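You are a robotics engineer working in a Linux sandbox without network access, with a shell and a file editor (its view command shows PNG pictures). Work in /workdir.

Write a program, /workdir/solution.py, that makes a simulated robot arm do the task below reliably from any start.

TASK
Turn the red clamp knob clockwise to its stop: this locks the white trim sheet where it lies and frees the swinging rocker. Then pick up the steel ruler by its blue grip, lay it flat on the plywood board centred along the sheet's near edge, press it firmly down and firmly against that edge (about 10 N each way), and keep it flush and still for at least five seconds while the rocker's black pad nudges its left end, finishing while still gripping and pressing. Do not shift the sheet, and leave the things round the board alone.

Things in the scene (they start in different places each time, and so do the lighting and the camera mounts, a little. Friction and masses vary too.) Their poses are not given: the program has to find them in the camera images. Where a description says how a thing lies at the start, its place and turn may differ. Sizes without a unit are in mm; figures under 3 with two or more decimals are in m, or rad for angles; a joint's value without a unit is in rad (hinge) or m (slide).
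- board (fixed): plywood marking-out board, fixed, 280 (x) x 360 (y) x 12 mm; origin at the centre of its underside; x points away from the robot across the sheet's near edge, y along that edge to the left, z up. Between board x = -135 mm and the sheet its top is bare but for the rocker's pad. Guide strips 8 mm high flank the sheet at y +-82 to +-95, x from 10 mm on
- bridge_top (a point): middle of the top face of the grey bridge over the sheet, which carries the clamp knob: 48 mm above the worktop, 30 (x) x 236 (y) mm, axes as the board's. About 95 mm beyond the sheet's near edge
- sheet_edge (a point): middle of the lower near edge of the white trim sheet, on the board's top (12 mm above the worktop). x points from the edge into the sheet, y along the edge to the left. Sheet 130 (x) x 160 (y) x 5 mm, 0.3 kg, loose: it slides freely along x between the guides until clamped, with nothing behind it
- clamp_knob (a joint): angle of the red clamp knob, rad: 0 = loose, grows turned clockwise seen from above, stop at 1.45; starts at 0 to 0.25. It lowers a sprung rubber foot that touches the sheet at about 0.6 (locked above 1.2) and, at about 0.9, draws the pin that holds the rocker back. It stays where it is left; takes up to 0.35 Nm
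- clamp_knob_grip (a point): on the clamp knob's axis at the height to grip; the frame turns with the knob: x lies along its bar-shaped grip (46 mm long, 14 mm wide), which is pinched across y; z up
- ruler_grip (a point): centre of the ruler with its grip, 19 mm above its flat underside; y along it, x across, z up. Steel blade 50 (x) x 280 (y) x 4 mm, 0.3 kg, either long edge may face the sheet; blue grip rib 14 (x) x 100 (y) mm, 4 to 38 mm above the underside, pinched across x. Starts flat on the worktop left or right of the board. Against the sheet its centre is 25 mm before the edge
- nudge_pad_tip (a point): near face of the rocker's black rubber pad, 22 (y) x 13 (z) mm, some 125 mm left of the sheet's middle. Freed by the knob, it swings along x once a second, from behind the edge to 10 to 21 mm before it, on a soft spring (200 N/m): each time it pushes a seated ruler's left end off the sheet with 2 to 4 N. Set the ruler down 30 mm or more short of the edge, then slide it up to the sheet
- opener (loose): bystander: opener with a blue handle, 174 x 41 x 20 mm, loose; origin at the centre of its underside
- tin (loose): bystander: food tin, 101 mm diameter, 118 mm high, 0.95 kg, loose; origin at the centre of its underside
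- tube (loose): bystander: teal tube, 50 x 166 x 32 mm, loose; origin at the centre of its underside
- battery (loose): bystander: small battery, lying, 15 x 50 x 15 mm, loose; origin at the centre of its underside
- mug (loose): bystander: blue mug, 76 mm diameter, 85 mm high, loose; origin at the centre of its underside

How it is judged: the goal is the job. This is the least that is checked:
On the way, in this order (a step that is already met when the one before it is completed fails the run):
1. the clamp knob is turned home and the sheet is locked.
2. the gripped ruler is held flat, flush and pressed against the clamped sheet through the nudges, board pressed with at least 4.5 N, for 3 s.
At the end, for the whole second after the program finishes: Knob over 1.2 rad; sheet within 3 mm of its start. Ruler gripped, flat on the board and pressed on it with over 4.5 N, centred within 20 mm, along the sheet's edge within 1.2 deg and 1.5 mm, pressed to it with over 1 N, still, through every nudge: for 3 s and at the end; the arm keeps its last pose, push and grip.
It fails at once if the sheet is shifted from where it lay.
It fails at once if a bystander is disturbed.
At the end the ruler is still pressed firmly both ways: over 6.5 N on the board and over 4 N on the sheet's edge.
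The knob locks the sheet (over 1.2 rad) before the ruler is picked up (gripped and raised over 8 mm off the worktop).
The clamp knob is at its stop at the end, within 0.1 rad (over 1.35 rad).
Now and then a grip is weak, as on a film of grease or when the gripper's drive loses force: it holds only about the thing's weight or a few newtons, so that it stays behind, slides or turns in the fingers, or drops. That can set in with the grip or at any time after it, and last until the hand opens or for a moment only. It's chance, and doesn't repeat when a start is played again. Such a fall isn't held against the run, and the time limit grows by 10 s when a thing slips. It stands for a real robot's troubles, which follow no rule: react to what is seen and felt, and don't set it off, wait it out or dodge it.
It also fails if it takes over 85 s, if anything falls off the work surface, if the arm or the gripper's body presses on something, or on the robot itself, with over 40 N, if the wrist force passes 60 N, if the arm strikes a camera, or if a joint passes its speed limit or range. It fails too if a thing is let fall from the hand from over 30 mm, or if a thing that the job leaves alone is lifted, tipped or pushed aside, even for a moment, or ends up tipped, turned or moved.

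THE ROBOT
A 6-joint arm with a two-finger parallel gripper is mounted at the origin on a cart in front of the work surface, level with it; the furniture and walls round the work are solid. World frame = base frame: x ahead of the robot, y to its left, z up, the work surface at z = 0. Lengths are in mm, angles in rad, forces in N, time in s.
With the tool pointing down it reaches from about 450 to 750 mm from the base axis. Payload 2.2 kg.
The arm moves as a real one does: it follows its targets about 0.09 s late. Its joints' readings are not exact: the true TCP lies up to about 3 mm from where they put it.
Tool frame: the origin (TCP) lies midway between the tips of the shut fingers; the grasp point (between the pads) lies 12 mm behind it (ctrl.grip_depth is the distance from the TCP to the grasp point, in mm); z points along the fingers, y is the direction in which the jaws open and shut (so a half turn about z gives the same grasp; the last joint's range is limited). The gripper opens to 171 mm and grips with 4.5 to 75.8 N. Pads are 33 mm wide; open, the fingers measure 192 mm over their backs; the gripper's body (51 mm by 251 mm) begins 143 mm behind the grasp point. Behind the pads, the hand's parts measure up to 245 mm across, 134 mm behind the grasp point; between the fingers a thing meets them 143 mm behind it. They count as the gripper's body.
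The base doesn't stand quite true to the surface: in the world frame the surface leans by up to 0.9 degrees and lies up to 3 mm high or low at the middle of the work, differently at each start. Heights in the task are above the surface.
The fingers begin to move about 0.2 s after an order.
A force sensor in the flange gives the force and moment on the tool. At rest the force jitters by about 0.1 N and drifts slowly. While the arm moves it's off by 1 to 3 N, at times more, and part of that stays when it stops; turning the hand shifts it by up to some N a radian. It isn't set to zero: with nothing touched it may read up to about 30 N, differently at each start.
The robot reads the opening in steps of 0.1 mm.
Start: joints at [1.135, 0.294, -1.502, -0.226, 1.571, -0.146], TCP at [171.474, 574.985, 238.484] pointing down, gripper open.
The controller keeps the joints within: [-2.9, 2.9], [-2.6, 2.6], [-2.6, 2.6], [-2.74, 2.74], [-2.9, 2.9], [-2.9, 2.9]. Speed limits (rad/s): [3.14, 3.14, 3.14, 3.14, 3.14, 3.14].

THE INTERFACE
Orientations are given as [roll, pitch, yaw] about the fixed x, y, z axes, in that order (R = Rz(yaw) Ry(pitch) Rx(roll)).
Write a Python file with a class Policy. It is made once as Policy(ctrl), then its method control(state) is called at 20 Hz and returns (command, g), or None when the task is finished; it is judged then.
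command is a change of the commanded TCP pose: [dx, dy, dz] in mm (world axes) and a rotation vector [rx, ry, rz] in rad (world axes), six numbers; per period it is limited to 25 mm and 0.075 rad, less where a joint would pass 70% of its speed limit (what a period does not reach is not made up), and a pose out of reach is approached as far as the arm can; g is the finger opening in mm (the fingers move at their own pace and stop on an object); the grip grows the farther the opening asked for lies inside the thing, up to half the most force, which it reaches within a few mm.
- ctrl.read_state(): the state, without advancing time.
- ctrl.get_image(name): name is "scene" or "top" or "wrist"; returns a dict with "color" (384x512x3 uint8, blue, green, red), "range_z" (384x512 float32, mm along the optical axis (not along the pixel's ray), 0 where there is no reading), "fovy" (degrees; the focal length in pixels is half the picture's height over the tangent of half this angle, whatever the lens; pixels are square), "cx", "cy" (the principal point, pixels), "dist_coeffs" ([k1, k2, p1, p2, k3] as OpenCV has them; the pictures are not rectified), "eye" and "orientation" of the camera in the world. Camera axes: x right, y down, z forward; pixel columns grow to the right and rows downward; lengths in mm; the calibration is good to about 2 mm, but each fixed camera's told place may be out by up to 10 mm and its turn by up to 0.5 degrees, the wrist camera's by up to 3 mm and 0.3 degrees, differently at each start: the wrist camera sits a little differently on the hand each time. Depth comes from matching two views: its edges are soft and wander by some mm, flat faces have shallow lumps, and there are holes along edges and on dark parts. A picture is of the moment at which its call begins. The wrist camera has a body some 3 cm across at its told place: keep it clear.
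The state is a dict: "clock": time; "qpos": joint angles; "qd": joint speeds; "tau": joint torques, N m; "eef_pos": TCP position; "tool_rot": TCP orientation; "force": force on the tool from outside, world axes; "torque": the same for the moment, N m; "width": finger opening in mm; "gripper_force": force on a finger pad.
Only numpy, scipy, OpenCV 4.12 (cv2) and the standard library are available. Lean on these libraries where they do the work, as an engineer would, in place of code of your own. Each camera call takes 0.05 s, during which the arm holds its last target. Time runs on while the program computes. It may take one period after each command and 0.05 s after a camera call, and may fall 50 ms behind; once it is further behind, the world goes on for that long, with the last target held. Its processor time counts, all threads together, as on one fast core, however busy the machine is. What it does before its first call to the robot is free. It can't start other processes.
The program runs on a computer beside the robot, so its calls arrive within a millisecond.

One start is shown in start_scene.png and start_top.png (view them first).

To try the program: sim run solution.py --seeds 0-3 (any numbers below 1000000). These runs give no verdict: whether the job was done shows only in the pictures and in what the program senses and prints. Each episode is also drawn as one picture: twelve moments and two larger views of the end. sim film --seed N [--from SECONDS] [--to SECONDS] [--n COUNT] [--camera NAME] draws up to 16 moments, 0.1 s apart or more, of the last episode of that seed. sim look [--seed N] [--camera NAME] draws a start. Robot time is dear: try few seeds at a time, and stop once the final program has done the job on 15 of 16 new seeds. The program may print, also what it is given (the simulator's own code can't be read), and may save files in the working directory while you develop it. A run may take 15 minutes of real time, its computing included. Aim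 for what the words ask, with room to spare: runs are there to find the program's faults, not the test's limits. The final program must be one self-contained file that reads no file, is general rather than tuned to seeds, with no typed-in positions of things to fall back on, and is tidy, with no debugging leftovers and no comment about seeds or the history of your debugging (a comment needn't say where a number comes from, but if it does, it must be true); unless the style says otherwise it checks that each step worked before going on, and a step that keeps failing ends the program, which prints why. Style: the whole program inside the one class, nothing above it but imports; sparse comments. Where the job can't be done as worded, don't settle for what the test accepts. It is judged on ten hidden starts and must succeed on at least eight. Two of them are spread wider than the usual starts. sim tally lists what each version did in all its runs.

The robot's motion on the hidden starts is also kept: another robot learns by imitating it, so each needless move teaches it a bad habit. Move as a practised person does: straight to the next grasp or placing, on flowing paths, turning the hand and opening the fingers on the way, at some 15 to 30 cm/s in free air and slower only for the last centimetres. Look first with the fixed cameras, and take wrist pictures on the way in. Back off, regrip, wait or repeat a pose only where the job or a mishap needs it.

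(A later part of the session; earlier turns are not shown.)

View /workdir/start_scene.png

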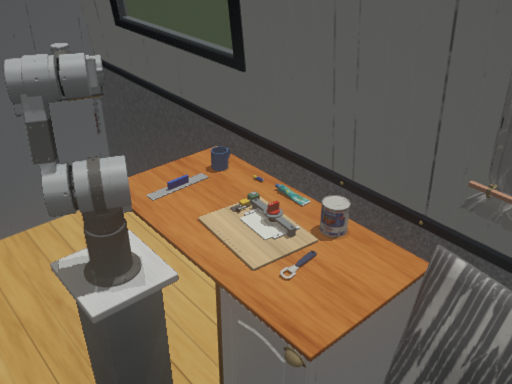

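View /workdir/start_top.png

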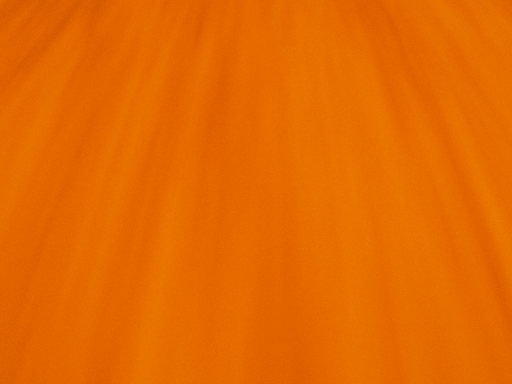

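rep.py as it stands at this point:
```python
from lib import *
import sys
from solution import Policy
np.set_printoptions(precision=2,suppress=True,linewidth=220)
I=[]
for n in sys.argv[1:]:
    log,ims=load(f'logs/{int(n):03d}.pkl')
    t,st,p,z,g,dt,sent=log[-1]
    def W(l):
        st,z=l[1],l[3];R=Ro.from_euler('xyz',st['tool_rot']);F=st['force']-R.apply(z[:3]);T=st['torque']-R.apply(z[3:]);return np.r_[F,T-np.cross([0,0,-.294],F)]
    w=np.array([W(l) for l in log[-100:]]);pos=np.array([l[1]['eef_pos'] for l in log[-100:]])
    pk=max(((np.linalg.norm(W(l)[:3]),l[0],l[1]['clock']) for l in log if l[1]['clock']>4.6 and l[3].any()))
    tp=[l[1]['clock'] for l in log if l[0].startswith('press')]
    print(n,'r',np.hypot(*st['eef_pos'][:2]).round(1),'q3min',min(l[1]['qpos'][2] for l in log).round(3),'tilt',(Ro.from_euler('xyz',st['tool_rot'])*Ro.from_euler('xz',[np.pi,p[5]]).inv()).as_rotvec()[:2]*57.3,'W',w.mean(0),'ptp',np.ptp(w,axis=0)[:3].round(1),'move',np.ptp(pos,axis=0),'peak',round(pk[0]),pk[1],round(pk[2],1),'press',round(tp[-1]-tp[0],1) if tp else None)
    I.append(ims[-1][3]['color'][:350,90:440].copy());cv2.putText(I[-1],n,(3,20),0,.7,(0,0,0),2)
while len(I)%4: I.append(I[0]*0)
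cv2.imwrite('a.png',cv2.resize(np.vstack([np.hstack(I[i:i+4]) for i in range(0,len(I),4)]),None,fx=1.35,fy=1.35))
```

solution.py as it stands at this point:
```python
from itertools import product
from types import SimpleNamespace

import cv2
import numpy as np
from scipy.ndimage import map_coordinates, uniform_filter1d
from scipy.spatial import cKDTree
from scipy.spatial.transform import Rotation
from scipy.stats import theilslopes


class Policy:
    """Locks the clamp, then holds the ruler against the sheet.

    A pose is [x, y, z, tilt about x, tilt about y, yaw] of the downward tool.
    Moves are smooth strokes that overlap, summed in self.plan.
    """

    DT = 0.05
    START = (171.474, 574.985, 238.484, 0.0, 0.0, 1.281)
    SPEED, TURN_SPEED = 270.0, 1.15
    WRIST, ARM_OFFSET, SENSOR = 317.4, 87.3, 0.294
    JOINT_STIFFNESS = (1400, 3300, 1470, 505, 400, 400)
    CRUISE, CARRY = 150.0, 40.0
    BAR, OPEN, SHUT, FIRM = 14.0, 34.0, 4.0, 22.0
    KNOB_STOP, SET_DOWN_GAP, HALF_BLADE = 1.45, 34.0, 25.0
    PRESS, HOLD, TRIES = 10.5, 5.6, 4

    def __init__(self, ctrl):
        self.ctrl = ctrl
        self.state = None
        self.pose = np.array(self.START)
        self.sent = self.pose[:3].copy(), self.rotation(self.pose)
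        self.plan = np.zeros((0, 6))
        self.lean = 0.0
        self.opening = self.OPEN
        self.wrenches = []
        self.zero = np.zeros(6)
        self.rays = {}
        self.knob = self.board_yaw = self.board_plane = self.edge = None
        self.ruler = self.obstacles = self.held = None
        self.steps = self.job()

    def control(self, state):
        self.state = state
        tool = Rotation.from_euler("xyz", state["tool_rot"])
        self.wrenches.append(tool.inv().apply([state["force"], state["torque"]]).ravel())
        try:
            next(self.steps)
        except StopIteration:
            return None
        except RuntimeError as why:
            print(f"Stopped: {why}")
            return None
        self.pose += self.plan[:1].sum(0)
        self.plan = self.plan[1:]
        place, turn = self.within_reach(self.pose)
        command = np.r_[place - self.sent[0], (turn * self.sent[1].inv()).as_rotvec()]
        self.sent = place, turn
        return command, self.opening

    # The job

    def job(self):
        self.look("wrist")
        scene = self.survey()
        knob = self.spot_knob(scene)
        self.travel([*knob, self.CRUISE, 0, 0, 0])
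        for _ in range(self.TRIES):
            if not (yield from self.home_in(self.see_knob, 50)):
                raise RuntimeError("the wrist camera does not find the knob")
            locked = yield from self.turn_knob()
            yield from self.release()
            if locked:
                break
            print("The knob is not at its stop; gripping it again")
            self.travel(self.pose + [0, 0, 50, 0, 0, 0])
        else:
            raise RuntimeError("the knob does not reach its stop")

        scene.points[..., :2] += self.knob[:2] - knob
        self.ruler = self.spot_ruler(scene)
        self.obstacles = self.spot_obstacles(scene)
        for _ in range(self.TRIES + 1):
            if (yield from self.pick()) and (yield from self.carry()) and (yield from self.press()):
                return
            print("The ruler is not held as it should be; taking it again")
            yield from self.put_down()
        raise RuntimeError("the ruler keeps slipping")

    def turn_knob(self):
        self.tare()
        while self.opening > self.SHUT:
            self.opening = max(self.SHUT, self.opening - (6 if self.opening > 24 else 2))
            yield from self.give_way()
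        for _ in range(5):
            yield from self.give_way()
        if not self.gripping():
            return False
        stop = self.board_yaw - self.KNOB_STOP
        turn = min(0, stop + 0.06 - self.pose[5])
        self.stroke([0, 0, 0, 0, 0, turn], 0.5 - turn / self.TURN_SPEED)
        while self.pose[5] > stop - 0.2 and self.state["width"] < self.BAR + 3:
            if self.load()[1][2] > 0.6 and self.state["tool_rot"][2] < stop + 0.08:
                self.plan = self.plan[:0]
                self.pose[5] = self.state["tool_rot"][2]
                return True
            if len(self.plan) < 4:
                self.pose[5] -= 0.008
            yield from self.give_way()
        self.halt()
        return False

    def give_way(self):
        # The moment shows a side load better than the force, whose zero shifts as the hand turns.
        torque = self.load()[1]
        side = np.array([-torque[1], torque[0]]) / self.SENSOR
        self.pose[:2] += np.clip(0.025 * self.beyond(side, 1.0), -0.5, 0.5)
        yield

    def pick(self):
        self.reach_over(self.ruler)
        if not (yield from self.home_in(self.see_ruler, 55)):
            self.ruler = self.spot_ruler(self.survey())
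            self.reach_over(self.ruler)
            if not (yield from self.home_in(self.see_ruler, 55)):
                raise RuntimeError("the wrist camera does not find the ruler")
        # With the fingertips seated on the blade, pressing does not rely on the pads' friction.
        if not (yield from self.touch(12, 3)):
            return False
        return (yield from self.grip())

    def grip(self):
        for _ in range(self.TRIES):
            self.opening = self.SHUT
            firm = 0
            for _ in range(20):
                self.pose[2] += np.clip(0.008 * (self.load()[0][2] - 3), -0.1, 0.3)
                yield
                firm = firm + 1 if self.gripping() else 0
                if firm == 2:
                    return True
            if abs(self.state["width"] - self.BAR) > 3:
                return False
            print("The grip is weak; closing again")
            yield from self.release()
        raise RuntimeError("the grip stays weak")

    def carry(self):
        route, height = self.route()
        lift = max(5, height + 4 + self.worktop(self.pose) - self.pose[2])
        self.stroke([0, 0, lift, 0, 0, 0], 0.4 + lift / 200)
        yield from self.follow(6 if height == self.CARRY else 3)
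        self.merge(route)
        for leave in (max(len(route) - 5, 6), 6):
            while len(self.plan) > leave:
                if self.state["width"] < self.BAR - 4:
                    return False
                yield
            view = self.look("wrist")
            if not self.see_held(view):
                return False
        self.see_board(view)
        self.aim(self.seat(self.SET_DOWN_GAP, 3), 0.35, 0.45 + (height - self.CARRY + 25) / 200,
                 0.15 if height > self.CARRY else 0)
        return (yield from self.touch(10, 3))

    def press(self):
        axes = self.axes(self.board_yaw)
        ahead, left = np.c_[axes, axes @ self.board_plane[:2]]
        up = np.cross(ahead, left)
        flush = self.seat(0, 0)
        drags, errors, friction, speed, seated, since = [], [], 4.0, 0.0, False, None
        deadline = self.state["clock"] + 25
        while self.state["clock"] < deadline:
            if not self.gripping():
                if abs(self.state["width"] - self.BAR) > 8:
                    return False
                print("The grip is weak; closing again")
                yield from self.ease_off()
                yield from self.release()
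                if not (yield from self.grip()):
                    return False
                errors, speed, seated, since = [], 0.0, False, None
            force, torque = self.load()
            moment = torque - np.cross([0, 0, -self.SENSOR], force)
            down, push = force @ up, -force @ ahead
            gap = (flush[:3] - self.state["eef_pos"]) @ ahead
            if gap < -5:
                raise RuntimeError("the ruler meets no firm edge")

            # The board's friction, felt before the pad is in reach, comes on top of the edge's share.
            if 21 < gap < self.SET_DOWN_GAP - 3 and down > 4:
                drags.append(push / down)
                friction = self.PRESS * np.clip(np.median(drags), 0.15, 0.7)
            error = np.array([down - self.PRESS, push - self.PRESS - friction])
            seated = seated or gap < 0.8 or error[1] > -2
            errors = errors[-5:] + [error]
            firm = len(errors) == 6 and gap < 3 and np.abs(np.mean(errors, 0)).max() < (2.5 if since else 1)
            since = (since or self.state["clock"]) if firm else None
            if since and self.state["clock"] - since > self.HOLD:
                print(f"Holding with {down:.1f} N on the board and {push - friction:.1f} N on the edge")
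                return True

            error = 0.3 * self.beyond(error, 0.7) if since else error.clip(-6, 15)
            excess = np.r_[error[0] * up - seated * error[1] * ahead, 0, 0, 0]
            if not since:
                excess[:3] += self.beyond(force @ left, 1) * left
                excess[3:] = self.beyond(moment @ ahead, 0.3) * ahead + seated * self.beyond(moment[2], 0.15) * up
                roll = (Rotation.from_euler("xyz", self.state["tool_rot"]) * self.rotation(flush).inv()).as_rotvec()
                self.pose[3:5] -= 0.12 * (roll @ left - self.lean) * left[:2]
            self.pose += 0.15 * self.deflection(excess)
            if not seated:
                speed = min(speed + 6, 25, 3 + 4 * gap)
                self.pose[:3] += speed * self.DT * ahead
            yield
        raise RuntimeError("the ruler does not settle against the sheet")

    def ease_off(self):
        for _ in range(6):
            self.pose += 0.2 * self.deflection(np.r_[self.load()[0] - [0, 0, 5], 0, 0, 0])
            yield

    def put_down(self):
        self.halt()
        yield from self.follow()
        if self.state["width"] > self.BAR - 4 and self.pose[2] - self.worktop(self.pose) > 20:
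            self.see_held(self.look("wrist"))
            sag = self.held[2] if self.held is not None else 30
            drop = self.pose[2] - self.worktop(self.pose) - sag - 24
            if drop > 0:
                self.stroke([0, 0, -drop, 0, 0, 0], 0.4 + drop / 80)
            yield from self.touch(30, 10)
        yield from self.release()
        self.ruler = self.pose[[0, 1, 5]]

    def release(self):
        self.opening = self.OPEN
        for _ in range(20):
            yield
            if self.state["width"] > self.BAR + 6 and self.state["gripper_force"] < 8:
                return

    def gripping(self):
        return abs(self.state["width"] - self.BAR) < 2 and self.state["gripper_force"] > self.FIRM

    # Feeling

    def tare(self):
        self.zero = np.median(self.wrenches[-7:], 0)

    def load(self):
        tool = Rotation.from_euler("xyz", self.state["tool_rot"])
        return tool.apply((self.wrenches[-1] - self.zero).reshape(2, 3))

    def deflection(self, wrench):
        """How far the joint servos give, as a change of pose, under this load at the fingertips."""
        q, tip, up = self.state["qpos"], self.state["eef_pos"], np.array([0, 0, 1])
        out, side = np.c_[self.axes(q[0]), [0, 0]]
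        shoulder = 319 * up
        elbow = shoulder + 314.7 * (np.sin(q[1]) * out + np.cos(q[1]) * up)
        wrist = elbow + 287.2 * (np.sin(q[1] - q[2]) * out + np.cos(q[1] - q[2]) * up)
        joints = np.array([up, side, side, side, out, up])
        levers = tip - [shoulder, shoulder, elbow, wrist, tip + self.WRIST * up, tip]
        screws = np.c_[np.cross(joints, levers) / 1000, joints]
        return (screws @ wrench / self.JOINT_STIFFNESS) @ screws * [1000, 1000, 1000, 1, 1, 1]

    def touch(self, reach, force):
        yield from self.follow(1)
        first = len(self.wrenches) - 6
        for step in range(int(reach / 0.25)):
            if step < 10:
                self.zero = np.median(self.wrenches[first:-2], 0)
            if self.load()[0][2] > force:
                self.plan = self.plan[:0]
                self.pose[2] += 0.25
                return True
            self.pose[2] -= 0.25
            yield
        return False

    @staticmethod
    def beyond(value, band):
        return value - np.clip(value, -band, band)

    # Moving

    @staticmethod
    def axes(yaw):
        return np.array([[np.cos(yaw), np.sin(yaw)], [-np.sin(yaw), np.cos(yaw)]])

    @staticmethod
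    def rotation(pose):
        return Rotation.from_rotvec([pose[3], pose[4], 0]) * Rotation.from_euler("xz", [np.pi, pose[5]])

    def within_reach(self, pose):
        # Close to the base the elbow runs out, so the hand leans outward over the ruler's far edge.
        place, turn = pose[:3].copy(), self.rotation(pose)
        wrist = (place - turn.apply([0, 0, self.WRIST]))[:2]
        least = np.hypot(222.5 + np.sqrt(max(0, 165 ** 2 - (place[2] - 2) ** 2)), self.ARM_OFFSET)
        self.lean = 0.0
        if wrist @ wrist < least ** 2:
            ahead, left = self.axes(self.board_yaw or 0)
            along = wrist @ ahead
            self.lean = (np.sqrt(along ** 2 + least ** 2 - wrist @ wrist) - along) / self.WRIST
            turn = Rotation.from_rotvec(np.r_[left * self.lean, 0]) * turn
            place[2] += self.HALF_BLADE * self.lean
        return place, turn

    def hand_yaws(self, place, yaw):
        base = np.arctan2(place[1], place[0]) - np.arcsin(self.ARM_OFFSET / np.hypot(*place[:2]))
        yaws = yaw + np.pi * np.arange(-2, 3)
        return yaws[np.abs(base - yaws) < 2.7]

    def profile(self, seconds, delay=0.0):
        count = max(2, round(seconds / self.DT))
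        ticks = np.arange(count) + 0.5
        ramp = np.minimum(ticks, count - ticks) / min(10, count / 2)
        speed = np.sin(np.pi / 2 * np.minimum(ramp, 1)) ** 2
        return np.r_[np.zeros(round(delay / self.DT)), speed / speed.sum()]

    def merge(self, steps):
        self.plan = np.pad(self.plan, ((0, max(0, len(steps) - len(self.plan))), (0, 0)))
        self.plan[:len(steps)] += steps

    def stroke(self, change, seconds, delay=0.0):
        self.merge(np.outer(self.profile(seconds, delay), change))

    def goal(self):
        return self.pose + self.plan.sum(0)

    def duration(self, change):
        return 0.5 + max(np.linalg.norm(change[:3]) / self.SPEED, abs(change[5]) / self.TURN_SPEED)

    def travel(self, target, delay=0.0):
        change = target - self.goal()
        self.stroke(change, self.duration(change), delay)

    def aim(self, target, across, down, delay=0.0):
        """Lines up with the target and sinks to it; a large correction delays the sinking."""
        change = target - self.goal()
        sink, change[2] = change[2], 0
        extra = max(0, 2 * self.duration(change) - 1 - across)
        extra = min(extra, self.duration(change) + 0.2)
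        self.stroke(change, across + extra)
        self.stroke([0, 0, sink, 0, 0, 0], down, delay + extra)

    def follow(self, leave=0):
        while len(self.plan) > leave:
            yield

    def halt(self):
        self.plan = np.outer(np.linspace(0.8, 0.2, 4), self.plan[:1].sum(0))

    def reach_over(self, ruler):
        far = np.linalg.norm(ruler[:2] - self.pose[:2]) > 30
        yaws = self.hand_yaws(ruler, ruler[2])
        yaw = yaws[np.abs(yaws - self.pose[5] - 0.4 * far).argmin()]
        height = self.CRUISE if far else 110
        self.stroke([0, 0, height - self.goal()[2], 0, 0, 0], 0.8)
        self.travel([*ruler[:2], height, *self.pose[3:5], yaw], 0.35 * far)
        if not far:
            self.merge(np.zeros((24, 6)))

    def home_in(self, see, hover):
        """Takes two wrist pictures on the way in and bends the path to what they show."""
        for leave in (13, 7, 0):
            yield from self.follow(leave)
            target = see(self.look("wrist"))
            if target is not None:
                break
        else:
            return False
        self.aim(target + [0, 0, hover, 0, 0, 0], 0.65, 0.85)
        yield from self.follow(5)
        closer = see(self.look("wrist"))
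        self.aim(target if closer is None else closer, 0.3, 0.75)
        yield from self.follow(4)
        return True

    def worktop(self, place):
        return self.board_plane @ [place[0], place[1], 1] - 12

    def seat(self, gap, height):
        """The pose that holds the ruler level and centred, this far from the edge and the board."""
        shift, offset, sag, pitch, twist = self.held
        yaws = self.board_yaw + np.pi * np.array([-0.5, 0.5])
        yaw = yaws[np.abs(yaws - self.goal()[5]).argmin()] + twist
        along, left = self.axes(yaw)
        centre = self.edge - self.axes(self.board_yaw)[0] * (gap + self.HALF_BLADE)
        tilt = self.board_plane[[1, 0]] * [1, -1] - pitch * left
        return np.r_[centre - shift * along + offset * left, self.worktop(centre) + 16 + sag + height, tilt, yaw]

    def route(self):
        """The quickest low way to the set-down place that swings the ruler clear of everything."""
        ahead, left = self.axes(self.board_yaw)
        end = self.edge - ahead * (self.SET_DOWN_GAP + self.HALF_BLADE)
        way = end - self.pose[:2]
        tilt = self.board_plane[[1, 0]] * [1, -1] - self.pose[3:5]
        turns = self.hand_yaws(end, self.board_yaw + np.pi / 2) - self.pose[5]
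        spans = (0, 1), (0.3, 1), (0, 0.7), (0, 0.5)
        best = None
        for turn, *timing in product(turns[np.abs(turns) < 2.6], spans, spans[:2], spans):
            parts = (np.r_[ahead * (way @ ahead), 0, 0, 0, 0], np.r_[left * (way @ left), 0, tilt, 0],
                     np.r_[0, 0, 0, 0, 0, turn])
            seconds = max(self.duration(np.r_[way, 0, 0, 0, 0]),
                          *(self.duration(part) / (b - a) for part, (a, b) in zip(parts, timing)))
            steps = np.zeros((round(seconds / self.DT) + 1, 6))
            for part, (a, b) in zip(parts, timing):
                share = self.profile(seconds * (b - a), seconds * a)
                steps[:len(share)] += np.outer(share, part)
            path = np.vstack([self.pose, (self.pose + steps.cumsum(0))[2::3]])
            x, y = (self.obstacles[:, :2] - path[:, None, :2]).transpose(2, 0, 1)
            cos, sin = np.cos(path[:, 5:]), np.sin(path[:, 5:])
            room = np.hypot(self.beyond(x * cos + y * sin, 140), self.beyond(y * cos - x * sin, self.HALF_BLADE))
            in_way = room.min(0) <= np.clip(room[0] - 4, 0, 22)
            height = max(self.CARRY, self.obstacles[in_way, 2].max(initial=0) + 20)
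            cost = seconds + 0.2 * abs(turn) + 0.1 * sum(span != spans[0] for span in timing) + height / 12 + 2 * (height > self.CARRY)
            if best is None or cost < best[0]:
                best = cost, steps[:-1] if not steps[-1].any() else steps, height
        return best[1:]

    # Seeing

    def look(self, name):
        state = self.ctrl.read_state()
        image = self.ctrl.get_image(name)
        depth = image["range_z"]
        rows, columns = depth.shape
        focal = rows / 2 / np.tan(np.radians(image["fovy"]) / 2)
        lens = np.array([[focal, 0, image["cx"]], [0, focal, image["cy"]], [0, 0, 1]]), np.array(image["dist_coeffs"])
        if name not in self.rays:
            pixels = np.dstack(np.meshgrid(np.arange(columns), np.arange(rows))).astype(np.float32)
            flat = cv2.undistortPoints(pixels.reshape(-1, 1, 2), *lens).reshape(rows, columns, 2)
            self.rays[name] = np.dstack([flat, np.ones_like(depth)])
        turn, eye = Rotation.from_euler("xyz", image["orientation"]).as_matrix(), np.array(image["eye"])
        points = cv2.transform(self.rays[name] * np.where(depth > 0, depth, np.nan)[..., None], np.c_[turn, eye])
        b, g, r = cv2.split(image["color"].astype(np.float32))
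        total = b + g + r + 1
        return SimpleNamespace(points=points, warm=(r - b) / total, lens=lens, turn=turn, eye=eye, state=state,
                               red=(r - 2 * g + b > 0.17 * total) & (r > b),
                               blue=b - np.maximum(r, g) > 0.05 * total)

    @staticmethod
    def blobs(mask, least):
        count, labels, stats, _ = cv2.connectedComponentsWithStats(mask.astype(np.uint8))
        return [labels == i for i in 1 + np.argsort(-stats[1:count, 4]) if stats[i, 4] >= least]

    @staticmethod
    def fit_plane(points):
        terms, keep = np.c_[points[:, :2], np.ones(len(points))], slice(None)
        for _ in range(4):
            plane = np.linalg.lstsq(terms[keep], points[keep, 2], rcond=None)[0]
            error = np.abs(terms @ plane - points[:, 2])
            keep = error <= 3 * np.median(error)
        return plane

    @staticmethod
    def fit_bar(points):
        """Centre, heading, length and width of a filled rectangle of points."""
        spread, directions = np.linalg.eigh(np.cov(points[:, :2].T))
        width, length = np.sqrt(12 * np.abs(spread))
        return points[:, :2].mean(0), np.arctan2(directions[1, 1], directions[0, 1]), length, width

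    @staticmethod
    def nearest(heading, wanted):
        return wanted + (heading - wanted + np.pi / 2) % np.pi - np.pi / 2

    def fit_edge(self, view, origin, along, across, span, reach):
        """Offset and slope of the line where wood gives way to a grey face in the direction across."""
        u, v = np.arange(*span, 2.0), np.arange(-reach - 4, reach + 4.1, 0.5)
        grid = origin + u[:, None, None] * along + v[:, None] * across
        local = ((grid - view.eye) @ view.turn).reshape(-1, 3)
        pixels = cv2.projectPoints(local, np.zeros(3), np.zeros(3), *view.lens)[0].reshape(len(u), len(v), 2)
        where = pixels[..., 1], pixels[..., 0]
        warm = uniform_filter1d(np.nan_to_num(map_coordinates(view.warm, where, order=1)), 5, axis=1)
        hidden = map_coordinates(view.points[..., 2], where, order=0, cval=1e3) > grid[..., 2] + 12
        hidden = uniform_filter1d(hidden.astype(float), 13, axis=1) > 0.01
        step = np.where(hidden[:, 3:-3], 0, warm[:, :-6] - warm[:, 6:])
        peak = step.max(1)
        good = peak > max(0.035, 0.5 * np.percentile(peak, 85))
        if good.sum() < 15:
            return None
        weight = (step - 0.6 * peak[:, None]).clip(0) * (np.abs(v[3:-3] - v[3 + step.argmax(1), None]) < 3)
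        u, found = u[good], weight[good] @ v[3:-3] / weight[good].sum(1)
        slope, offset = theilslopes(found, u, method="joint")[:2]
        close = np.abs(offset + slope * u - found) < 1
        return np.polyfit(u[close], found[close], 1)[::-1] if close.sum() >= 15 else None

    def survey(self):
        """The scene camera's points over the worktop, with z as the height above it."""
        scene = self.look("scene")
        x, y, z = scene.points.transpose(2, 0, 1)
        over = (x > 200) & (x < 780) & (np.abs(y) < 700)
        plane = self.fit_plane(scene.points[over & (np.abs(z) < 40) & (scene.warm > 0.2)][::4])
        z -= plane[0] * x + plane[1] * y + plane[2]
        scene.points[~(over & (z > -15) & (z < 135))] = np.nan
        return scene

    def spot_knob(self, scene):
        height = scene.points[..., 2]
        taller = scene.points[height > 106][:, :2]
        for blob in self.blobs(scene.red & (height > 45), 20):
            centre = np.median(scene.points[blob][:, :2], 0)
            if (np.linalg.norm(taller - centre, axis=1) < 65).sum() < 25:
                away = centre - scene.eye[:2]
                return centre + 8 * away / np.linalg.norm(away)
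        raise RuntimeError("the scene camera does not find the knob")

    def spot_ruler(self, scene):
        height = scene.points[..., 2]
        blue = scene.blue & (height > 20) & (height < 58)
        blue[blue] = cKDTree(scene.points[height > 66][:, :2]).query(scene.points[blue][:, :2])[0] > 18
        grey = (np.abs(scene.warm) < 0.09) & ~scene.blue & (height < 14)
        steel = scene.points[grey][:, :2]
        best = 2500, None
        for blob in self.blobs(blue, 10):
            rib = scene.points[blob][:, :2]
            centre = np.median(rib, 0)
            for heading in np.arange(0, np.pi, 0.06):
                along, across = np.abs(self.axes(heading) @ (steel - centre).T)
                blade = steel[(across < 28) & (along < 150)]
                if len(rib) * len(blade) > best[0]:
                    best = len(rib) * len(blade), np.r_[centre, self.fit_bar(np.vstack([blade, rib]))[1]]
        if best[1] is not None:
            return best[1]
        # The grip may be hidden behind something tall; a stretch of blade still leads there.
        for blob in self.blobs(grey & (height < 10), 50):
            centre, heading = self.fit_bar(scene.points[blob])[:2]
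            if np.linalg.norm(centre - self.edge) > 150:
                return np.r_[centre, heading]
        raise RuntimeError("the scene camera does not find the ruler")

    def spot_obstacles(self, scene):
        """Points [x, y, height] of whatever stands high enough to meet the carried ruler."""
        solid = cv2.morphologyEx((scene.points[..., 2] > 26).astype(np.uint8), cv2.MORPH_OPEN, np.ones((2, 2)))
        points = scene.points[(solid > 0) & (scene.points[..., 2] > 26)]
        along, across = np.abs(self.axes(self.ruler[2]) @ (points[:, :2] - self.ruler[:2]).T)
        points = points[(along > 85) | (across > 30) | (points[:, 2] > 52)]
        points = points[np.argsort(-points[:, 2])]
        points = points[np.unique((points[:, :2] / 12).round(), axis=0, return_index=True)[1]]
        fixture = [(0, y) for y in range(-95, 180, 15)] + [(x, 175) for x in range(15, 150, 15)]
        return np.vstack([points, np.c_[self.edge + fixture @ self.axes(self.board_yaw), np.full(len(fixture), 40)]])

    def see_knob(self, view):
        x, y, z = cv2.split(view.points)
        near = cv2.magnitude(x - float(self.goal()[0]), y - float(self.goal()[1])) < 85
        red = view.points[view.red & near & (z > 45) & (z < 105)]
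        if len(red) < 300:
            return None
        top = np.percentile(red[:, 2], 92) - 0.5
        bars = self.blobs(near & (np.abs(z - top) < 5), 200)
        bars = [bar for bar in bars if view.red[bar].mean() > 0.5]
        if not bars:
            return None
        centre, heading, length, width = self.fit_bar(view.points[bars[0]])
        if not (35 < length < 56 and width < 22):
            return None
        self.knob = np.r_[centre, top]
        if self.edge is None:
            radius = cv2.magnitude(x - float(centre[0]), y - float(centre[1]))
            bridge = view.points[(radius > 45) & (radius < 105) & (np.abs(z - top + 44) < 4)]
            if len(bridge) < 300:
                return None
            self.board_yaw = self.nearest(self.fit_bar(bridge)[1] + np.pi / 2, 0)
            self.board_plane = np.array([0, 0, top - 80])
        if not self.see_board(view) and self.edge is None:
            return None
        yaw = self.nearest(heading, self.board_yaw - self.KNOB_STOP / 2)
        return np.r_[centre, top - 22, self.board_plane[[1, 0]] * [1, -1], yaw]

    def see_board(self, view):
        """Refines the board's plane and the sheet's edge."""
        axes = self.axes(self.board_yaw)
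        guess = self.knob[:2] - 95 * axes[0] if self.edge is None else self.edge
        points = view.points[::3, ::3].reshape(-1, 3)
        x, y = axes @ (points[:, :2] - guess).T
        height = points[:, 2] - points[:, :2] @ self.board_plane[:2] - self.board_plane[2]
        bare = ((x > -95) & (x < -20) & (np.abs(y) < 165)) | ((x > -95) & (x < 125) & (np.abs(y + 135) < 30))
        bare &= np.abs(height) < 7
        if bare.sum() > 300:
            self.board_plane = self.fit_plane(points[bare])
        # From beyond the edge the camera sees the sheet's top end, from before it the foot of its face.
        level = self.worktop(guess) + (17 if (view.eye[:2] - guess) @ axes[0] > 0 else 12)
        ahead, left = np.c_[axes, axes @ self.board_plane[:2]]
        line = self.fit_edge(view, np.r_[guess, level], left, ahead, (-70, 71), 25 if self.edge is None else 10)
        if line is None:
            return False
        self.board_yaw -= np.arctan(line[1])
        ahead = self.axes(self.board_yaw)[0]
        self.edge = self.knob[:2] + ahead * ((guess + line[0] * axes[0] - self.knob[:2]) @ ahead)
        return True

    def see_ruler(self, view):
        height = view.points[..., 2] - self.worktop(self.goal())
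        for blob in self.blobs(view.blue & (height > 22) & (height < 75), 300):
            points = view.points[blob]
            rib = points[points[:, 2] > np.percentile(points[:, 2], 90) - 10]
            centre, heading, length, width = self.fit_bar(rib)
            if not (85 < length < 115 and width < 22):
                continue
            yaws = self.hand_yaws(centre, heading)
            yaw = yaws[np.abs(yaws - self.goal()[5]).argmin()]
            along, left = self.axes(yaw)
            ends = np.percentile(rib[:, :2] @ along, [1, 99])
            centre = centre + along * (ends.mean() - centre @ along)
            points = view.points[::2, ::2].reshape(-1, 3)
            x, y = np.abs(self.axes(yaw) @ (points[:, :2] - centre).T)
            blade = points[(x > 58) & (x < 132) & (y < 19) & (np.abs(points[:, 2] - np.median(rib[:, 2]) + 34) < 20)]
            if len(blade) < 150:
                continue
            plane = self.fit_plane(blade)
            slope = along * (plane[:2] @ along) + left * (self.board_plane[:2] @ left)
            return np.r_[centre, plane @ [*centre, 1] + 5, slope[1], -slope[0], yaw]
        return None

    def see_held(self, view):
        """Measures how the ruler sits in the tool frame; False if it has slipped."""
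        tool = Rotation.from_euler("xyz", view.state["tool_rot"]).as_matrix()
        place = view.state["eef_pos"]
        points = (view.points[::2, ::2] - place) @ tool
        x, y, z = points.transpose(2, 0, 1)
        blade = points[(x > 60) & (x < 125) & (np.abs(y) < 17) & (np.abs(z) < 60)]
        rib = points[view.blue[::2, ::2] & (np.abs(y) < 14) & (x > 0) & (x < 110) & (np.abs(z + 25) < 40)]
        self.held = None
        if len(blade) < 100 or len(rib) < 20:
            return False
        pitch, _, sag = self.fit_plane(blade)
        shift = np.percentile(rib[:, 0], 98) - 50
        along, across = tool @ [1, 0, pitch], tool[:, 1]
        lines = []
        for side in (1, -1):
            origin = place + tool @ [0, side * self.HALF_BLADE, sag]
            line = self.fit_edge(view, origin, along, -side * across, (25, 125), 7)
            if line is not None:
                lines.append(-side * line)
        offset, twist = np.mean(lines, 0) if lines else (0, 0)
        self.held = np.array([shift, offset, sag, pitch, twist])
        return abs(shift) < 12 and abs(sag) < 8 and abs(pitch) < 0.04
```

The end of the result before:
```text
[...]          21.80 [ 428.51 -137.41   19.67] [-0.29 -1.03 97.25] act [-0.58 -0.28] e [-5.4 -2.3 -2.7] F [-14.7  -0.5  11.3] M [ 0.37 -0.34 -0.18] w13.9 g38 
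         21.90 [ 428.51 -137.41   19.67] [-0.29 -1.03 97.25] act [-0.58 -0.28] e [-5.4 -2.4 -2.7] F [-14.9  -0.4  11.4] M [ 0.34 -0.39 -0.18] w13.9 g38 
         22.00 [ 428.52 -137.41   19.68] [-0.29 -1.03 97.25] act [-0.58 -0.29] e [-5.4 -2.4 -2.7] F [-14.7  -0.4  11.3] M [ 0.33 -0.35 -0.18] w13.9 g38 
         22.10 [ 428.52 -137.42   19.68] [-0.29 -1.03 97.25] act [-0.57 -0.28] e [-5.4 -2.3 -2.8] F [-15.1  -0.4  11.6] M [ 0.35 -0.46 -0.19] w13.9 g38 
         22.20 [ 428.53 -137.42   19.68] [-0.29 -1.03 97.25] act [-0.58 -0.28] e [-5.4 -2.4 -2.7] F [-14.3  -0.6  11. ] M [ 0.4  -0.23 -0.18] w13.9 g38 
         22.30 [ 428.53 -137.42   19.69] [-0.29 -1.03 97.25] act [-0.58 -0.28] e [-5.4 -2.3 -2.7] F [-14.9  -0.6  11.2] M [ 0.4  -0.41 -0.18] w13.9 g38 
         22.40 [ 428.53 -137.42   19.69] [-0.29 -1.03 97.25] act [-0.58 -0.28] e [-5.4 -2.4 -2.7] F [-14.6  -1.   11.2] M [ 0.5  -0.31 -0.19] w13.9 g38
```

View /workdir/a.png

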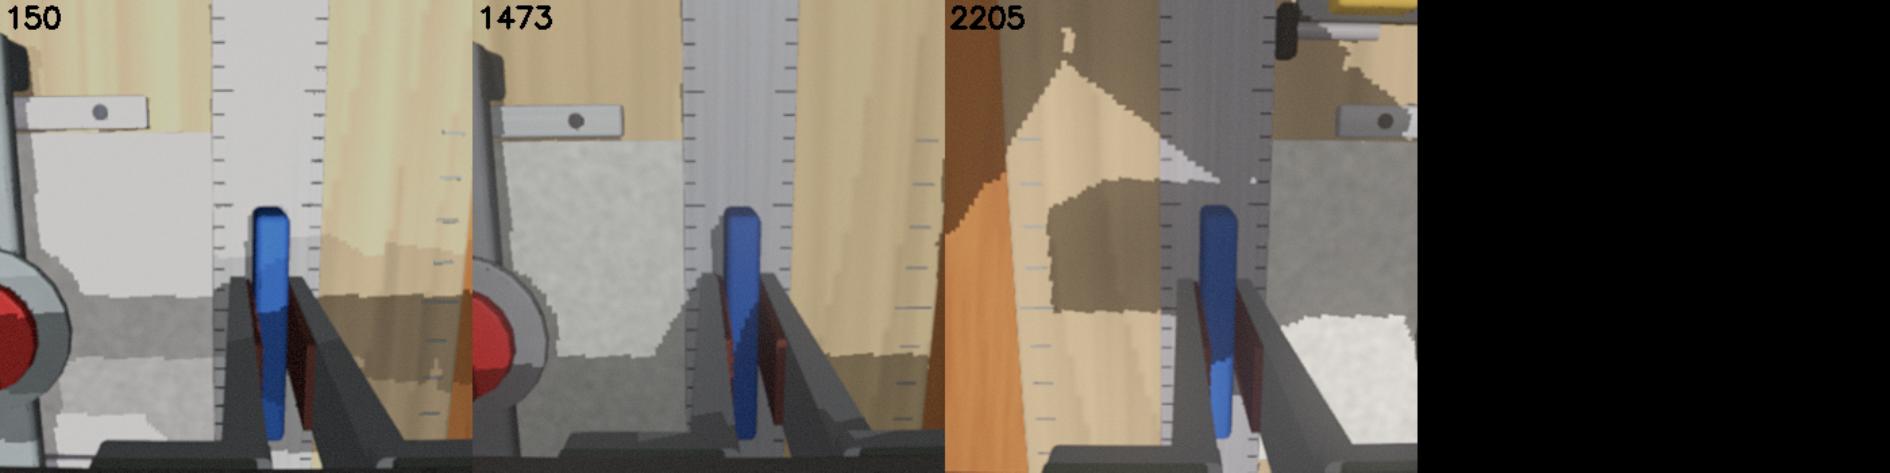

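```bash
cd /workdir; python3 - <<'E'
s=open('solution.py').read()
def rep(a,b,n=1):
    global s
    assert s.count(a)>=1,a
    s=s.replace(a,b)
def between(a,b,new):
    global s
    i=s.index(a);j=s.index(b,i);s=s[:i]+new+s[j:]
between("        for _ in range(self.TRIES):\n            if not (yield from self.home_in(self.see_knob","        scene.points[..., :2] +=",'''        if not (yield from self.home_in(self.see_knob, 50)):
            raise RuntimeError("the wrist camera does not find the knob")
        self.tare()
        for _ in range(self.TRIES):
            if (yield from self.turn_knob()):
                break
            print("The knob is not at its stop; gripping it again")
            self.halt()
            yield from self.follow()
            lag = np.clip((self.state["width"] - self.BAR) / self.PAD, 0, 0.5)
            self.stroke([0, 0, 0, 0, 0, lag], 0.5)
            yield from self.release()
        else:
            raise RuntimeError("the knob does not reach its stop")
        yield from self.release()

''')
rep("    def turn_knob(self):\n        self.tare()\n","    def turn_knob(self):\n")
rep("""            yield from self.give_way()
        self.halt()
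        return False""","""            yield from self.give_way()
        return False""")
between("    def press(self)","    def put_down",'''    def press(self):
        axes = self.axes(self.board_yaw)
        ahead, left = np.c_[axes, axes @ self.board_plane[:2]]
        up = np.cross(ahead, left)
        flush = self.seat(0, 0)
        drags, loads, friction, speed, seated, since = [], [], 0.35, 0.0, False, None
        deadline = self.state["clock"] + 30
        while self.state["clock"] < deadline:
            gap = (flush[:3] - self.state["eef_pos"]) @ ahead
            if not self.gripping():
                if self.state["width"] < self.BAR - 4 or not (yield from self.regrip(gap)):
                    return False
                loads, speed, seated, since = [], 0.0, False, None
                continue
            if gap < -4:
                raise RuntimeError("the ruler meets no firm edge")
            force, torque = self.load()
            moment = torque - np.cross(self.tool().apply([0, 0, self.SENSOR]), force)
            down, push = force @ up, -force @ ahead

            # The board's friction, felt before the pad is in reach, comes on top of the edge's share.
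            if 21 < gap < self.SET_DOWN_GAP - 3 and down > 4:
                drags.append(push / down)
                friction = np.clip(np.median(drags), 0.15, 0.7)
            on_edge = push - friction * min(down, self.PRESS)
            seated = seated or (gap < 1.5 and on_edge > 3) or (gap < 5 and push - friction * down > 7)
            loads = loads[-5:] + [(down, on_edge)]
            miss = np.abs(np.mean(loads, 0) - self.PRESS).max()
            firm = seated and len(loads) == 6 and gap < 3 and miss < (2.5 if since else 1.2)
            since = (since or self.state["clock"]) if firm else None
            if since and self.state["clock"] - since > self.HOLD:
                if self.lean > 0.015:
                    raise RuntimeError("the sheet is too near the base for the ruler to lie flat")
                print("Holding with {:.1f} N on the board and {:.1f} N on the edge".format(*np.mean(loads, 0)))
                return True

            # The push waits for the downward load, so that the ruler cannot ride up the edge.
            error = np.array([down - self.PRESS, on_edge - self.PRESS * np.clip((down - 3) / 5, 0, 1)])
            if since:
                error = 0.3 * self.beyond(error, 0.7)
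            excess = np.r_[error[0] * up - seated * error[1] * ahead, 0, 0, 0]
            if not since:
                excess[:3] += self.beyond(force @ left, 1) * left
                excess[3:] = self.beyond(moment @ ahead, 0.3) * ahead + seated * self.beyond(moment[2], 0.15) * up
                roll = (self.upright(self.state)[1] * self.rotation(flush).inv()).as_rotvec() @ left
                self.pose[3:5] -= 0.12 * (roll - self.lean) * left[:2]
            self.pose += 0.13 * self.deflection(excess)
            if not seated:
                speed = min(speed + 6, 25, max(2.5, 3.5 * gap)) if push < 16 else 0
                self.pose[:3] += speed * self.DT * ahead
            yield
        raise RuntimeError("the ruler does not settle against the sheet")

    def regrip(self, gap):
        print("The grip is weak; closing again")
        zero = self.zero
        self.stroke(self.seat(max(gap, 0) + 2, 2) - self.pose, 0.4)
        yield from self.release()
        gripped = (yield from self.touch(12, 3)) and (yield from self.grip())
        self.zero = zero
        return gripped

''')
between("    def put_down","    def gripping",'''    def put_down(self):
        self.ruler = np.r_[self.state["eef_pos"][:2], self.pose[5]]
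        self.halt()
        yield from self.follow()
        clearance = self.pose[2] - self.worktop(self.pose) - 4
        if self.state["width"] > self.BAR - 4 and self.opening == self.SHUT and clearance > 16:
            self.see_held(self.look("wrist"))
            drop = clearance - 18 - (25 if self.held is None else self.held[2])
            if drop > 0:
                self.stroke([0, 0, -drop, 0, 0, 0], 0.4 + drop / 80)
            yield from self.touch(30, 10)
        yield from self.release()

    def release(self):
        self.opening = self.OPEN
        for _ in range(30):
            yield
            if self.state["width"] > self.OPEN - 6 and self.state["gripper_force"] < 8:
                return
        raise RuntimeError("the fingers do not open")

''')
between("    def load(self)","    def touch",'''    def tool(self):
        return Rotation.from_euler("xyz", self.state["tool_rot"])

    def load(self):
        return self.tool().apply((self.wrenches[-1] - self.zero).reshape(2, 3))

    def deflection(self, wrench):
        """How far the joint servos and the contact give, as a change of pose, under a load at the TCP."""
        q, tip, up = self.state["qpos"], self.state["eef_pos"], np.array([0, 0, 1])
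        out, side = np.c_[self.axes(q[0]), [0, 0]]
        fingers = self.tool().apply(up)
        shoulder = 319 * up
        elbow = shoulder + 314.7 * (np.sin(q[1]) * out + np.cos(q[1]) * up)
        wrist = elbow + 287.2 * (np.sin(q[1] - q[2]) * out + np.cos(q[1] - q[2]) * up)
        joints = np.array([up, side, side, side, out, fingers])
        levers = tip - [shoulder, shoulder, elbow, wrist, tip - self.WRIST * fingers, tip]
        screws = np.c_[np.cross(joints, levers) / 1000, joints]
        give = (screws @ wrench / self.JOINT_STIFFNESS) @ screws
        return np.r_[1000 * give[:3] + 0.025 * wrench[:3], give[3:]]

''')
rep('''        tool = Rotation.from_euler("xyz", state["tool_rot"])
        self.wrenches.append(tool.inv()''','''        self.wrenches.append(self.tool().inv()''')
rep("        place, turn = self.within_reach(self.pose)\n","        self.cant += np.clip(self.wanted_cant - self.cant, -0.015, 0.015)\n        place, turn = self.within_reach(self.pose)\n")
rep("        self.lean = 0.0\n        self.opening","        self.lean = self.cant = self.wanted_cant = 0.0\n        self.final_yaw = None\n        self.opening")
between("    def within_reach","        self.lean = 0.0\n        if wrist",'''    def inner_reach(self, height):
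        return np.hypot(222.5 + np.sqrt(max(0, 165 ** 2 - (height - 2) ** 2)), self.ARM_OFFSET)

    def choose_cant(self, yaw):
        """If the sheet is too near the base for an upright hand, the ruler is gripped at a slant along its length."""
        axes = self.axes(self.board_yaw)
        x, y = axes @ (self.edge - self.HALF_BLADE * axes[0] - self.WRIST * self.board_plane[:2])
        short = np.sqrt(max(0, (self.inner_reach(self.worktop(self.edge) + 16) + 3) ** 2 - x ** 2)) - abs(y)
        if short > 0:
            self.final_yaw = self.nearest(self.board_yaw + np.pi / 2, yaw)
            side = np.sign(y * (self.board_yaw - self.final_yaw))
            self.wanted_cant = side * np.arcsin(min(0.5, short / self.WRIST))

    def upright(self, state):
        """The measured place and turn of the tool with its cant taken out."""
        turn = Rotation.from_euler("xyz", state["tool_rot"]) * Rotation.from_euler("y", -self.cant)
        return state["eef_pos"] - [0, 0, self.PAD / 2 * abs(self.cant)], turn

    def within_reach(self, pose):
        # Close to the base the elbow runs out, so the hand leans outward over the ruler's far edge.
        place = pose[:3] + [0, 0, self.PAD / 2 * abs(self.cant)]
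        turn = self.rotation(pose) * Rotation.from_euler("y", self.cant)
        wrist = (place - turn.apply([0, 0, self.WRIST]))[:2]
        least = self.inner_reach(pose[2])
''')
rep("BAR, OPEN, SHUT, FIRM = 14.0,","PAD, BAR, OPEN, SHUT, FIRM = 33.0, 14.0,")
rep("        height = self.CRUISE if far else 110\n","        self.choose_cant(yaw)\n        height = self.CRUISE if far else 120\n")
rep('''        turns = self.hand_yaws(end, self.board_yaw + np.pi / 2) - self.pose[5]
''','''        yaws = np.array([self.final_yaw]) if self.wanted_cant else self.hand_yaws(end, self.board_yaw + np.pi / 2)
        turns = yaws - self.pose[5]
''')
rep('''        tool = Rotation.from_euler("xyz", view.state["tool_rot"]).as_matrix()
        place = view.state["eef_pos"]
''','''        place, turn = self.upright(view.state)
        tool = turn.as_matrix()
''')
rep('''            slope = along * (plane[:2] @ along) + left * (self.board_plane[:2] @ left)
''','''            # The blade is too narrow to show a slight slope across it; that is taken from the board.
            roll = (plane[:2] - self.board_plane[:2]) @ left
            slope = plane[:2] - left * roll * (abs(roll) < 0.05)
''')
rep("""        if not far:
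            self.merge(np.zeros((24, 6)))
""","")
rep("""        self.stroke([0, 0, height - self.goal()[2], 0, 0, 0], 0.8)
        self.travel([*ruler[:2], height, *self.pose[3:5], yaw], 0.35 * far)""","""        self.stroke([0, 0, height - self.goal()[2], 0, 0, 0], 0.8)
        self.travel([*ruler[:2], height, *self.pose[3:5], yaw], 0.35 if far else 0.6)""")
open('solution.py','w').write(s)

s=open('wrap.txt').read()
s=s.replace("if r is None: s.look('wrist')","""if r is None:
            s.look('wrist')
            if s.held is not None:
                f=s.seat(0,0);d=st['eef_pos']-f[:3];d=np.r_[s.axes(s.board_yaw)@d[:2],d[2]]
                print('final offset',d.round(2),'rot',(np.degrees((s.upright(st)[1]*s.rotation(f).inv()).as_rotvec())).round(2),'cant',round(s.cant,3),'lean',round(s.lean,4))
        else: r=s.inject(r,st)""")
s+='''    def inject(s,r,st): return r
'''
open('wrap.txt','w').write(s)
E
cat > go.sh <<'E'
cat solution.py wrap.txt $2 > dev.py; sim run dev.py --seeds $1
E
(bash go.sh 58; bash go.sh 1-3) | tee out.txt | grep -vE "board True|knob \[|drawn"; python3 rep.py $(grep " log " out.txt | awk '{print $2}')
```

```text
seed 58: ran (25.35 s)
  peaks (forces smoothed over 0.04 s; joint_speed as a share of its limit): {'wrist_N': 23.27, 'joint_speed': 0.41}
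  printed:
    log 1473
    8.35 ruler None
    8.70 ruler [508.489, -330.882, 5.837, 0.008, 0.009, -1.758]
    9.35 ruler [508.537, -331.35, 5.784, 0.009, 0.008, -1.756]
    route 49 [-153.33, 454.3, 0.0, 0.0, -0.0, 0.09] 40
    12.30 held True [-0.6622, -1.4115, -0.2438, -0.0003, -0.0011]
    14.25 held True [-0.7662, -1.3869, -0.2868, 0.0001, -0.0013]
    Holding with 10.9 N on the board and 9.9 N on the edge
    final offset [0.04 0.57 0.16] rot [ 0.08  0.   -0.  ] cant 0.0 lean 0.0
1 run
seed 1: ran (26.45 s)
  peaks (forces smoothed over 0.04 s; joint_speed as a share of its limit): {'wrist_N': 18.03, 'joint_speed': 0.36}
  printed:
    log 2800
    8.70 ruler [492.483, 219.679, 11.747, 0.0, 0.012, -1.557]
    9.35 ruler [492.121, 221.82, 11.769, -0.0, 0.012, -1.558]
    route 35 [-57.17, -332.18, 0.0, 0.0, 0.0, 0.14] 60
    12.70 held True [-0.7408, -2.5176, -0.477, -0.0013, 0.0003]
    13.95 held True [-0.6308, -2.5053, -0.5935, -0.0001, 0.0004]
    Holding with 11.0 N on the board and 11.0 N on the edge
    final offset [-0.1  -1.09 -0.07] rot [-0.19 -0.03 -0.02] cant 0.0 lean 0.0
seed 2: ran (25.4 s)
  peaks (forces smoothed over 0.04 s; joint_speed as a share of its limit): {'wrist_N': 19.38, 'joint_speed': 0.48}
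  printed:
    log 2441
    8.70 ruler [490.261, -466.76, 6.504, 0.003, -0.005, -1.658]
    9.35 ruler [490.497, -471.738, 5.838, 0.008, -0.005, -1.654]
    route 45 [-109.78, 402.69, 0.0, 0.0, -0.0, -0.06] 40
    12.35 held True [-1.0485, 0.2789, 0.2234, 0.0014, 0.0036]
    14.10 held True [-1.2334, 0.1938, 0.0046, 0.0031, 0.004]
    Holding with 11.1 N on the board and 10.5 N on the edge
    final offset [-0.05 -0.09  0.18] rot [-0.05  0.01  0.01] cant 0.0 lean 0.0
seed 3: ran (25.15 s)
  peaks (forces smoothed over 0.04 s; joint_speed as a share of its limit): {'wrist_N': 18.47, 'joint_speed': 0.44}
  printed:
    log 5765
    8.60 ruler [426.499, -332.67, 5.968, 0.008, -0.019, -0.541]
    9.25 ruler [425.049, -333.562, 6.348, 0.008, -0.018, -0.543]
    route 35 [40.37, 341.47, 0.0, 0.0, 0.0, -1.0] 40
    12.45 held True [0.1999, -0.4757, -1.1785, 0.0021, 0.0014]
    13.70 held True [0.2205, -0.4528, -1.1326, 0.0019, 0.0011]
    Holding with 11.2 N on the board and 10.1 N on the edge
    final offset [-0.22 -0.44 -0.15] rot [-0.11 -0.01  0.12] cant 0.0 lean 0.0
3 run
1473 r 406.0 q3min -2.592 tilt [0.6  0.42] W [-13.58   0.35  11.     0.17  -0.21  -0.01] ptp [0.7 0.7 0.7] move [0.1  0.09 0.07] peak 28 press 16.7 press 8.4
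2800 r 482.3 q3min -2.388 tilt [-0.24  0.46] W [-14.13  -1.63  11.15   0.53   0.34  -0.06] ptp [0.9 0.7 0.9] move [0.1  0.11 0.08] peak 20 press 19.2 press 9.5
2441 r 423.6 q3min -2.592 tilt [ 0.29 -0.16] W [-13.4    2.73  11.03   0.34  -0.49   0.04] ptp [0.8 0.7 0.7] move [0.1  0.08 0.09] peak 22 press 15.9 press 8.6
5765 r 500.2 q3min -2.371 tilt [ 0.04 -1.18] W [-13.51   0.06  10.79   0.24  -0.09   0.27] ptp [0.9 0.7 0.9] move [0.1  0.09 0.1 ] peak 21 press 17.9 press 8.7
```

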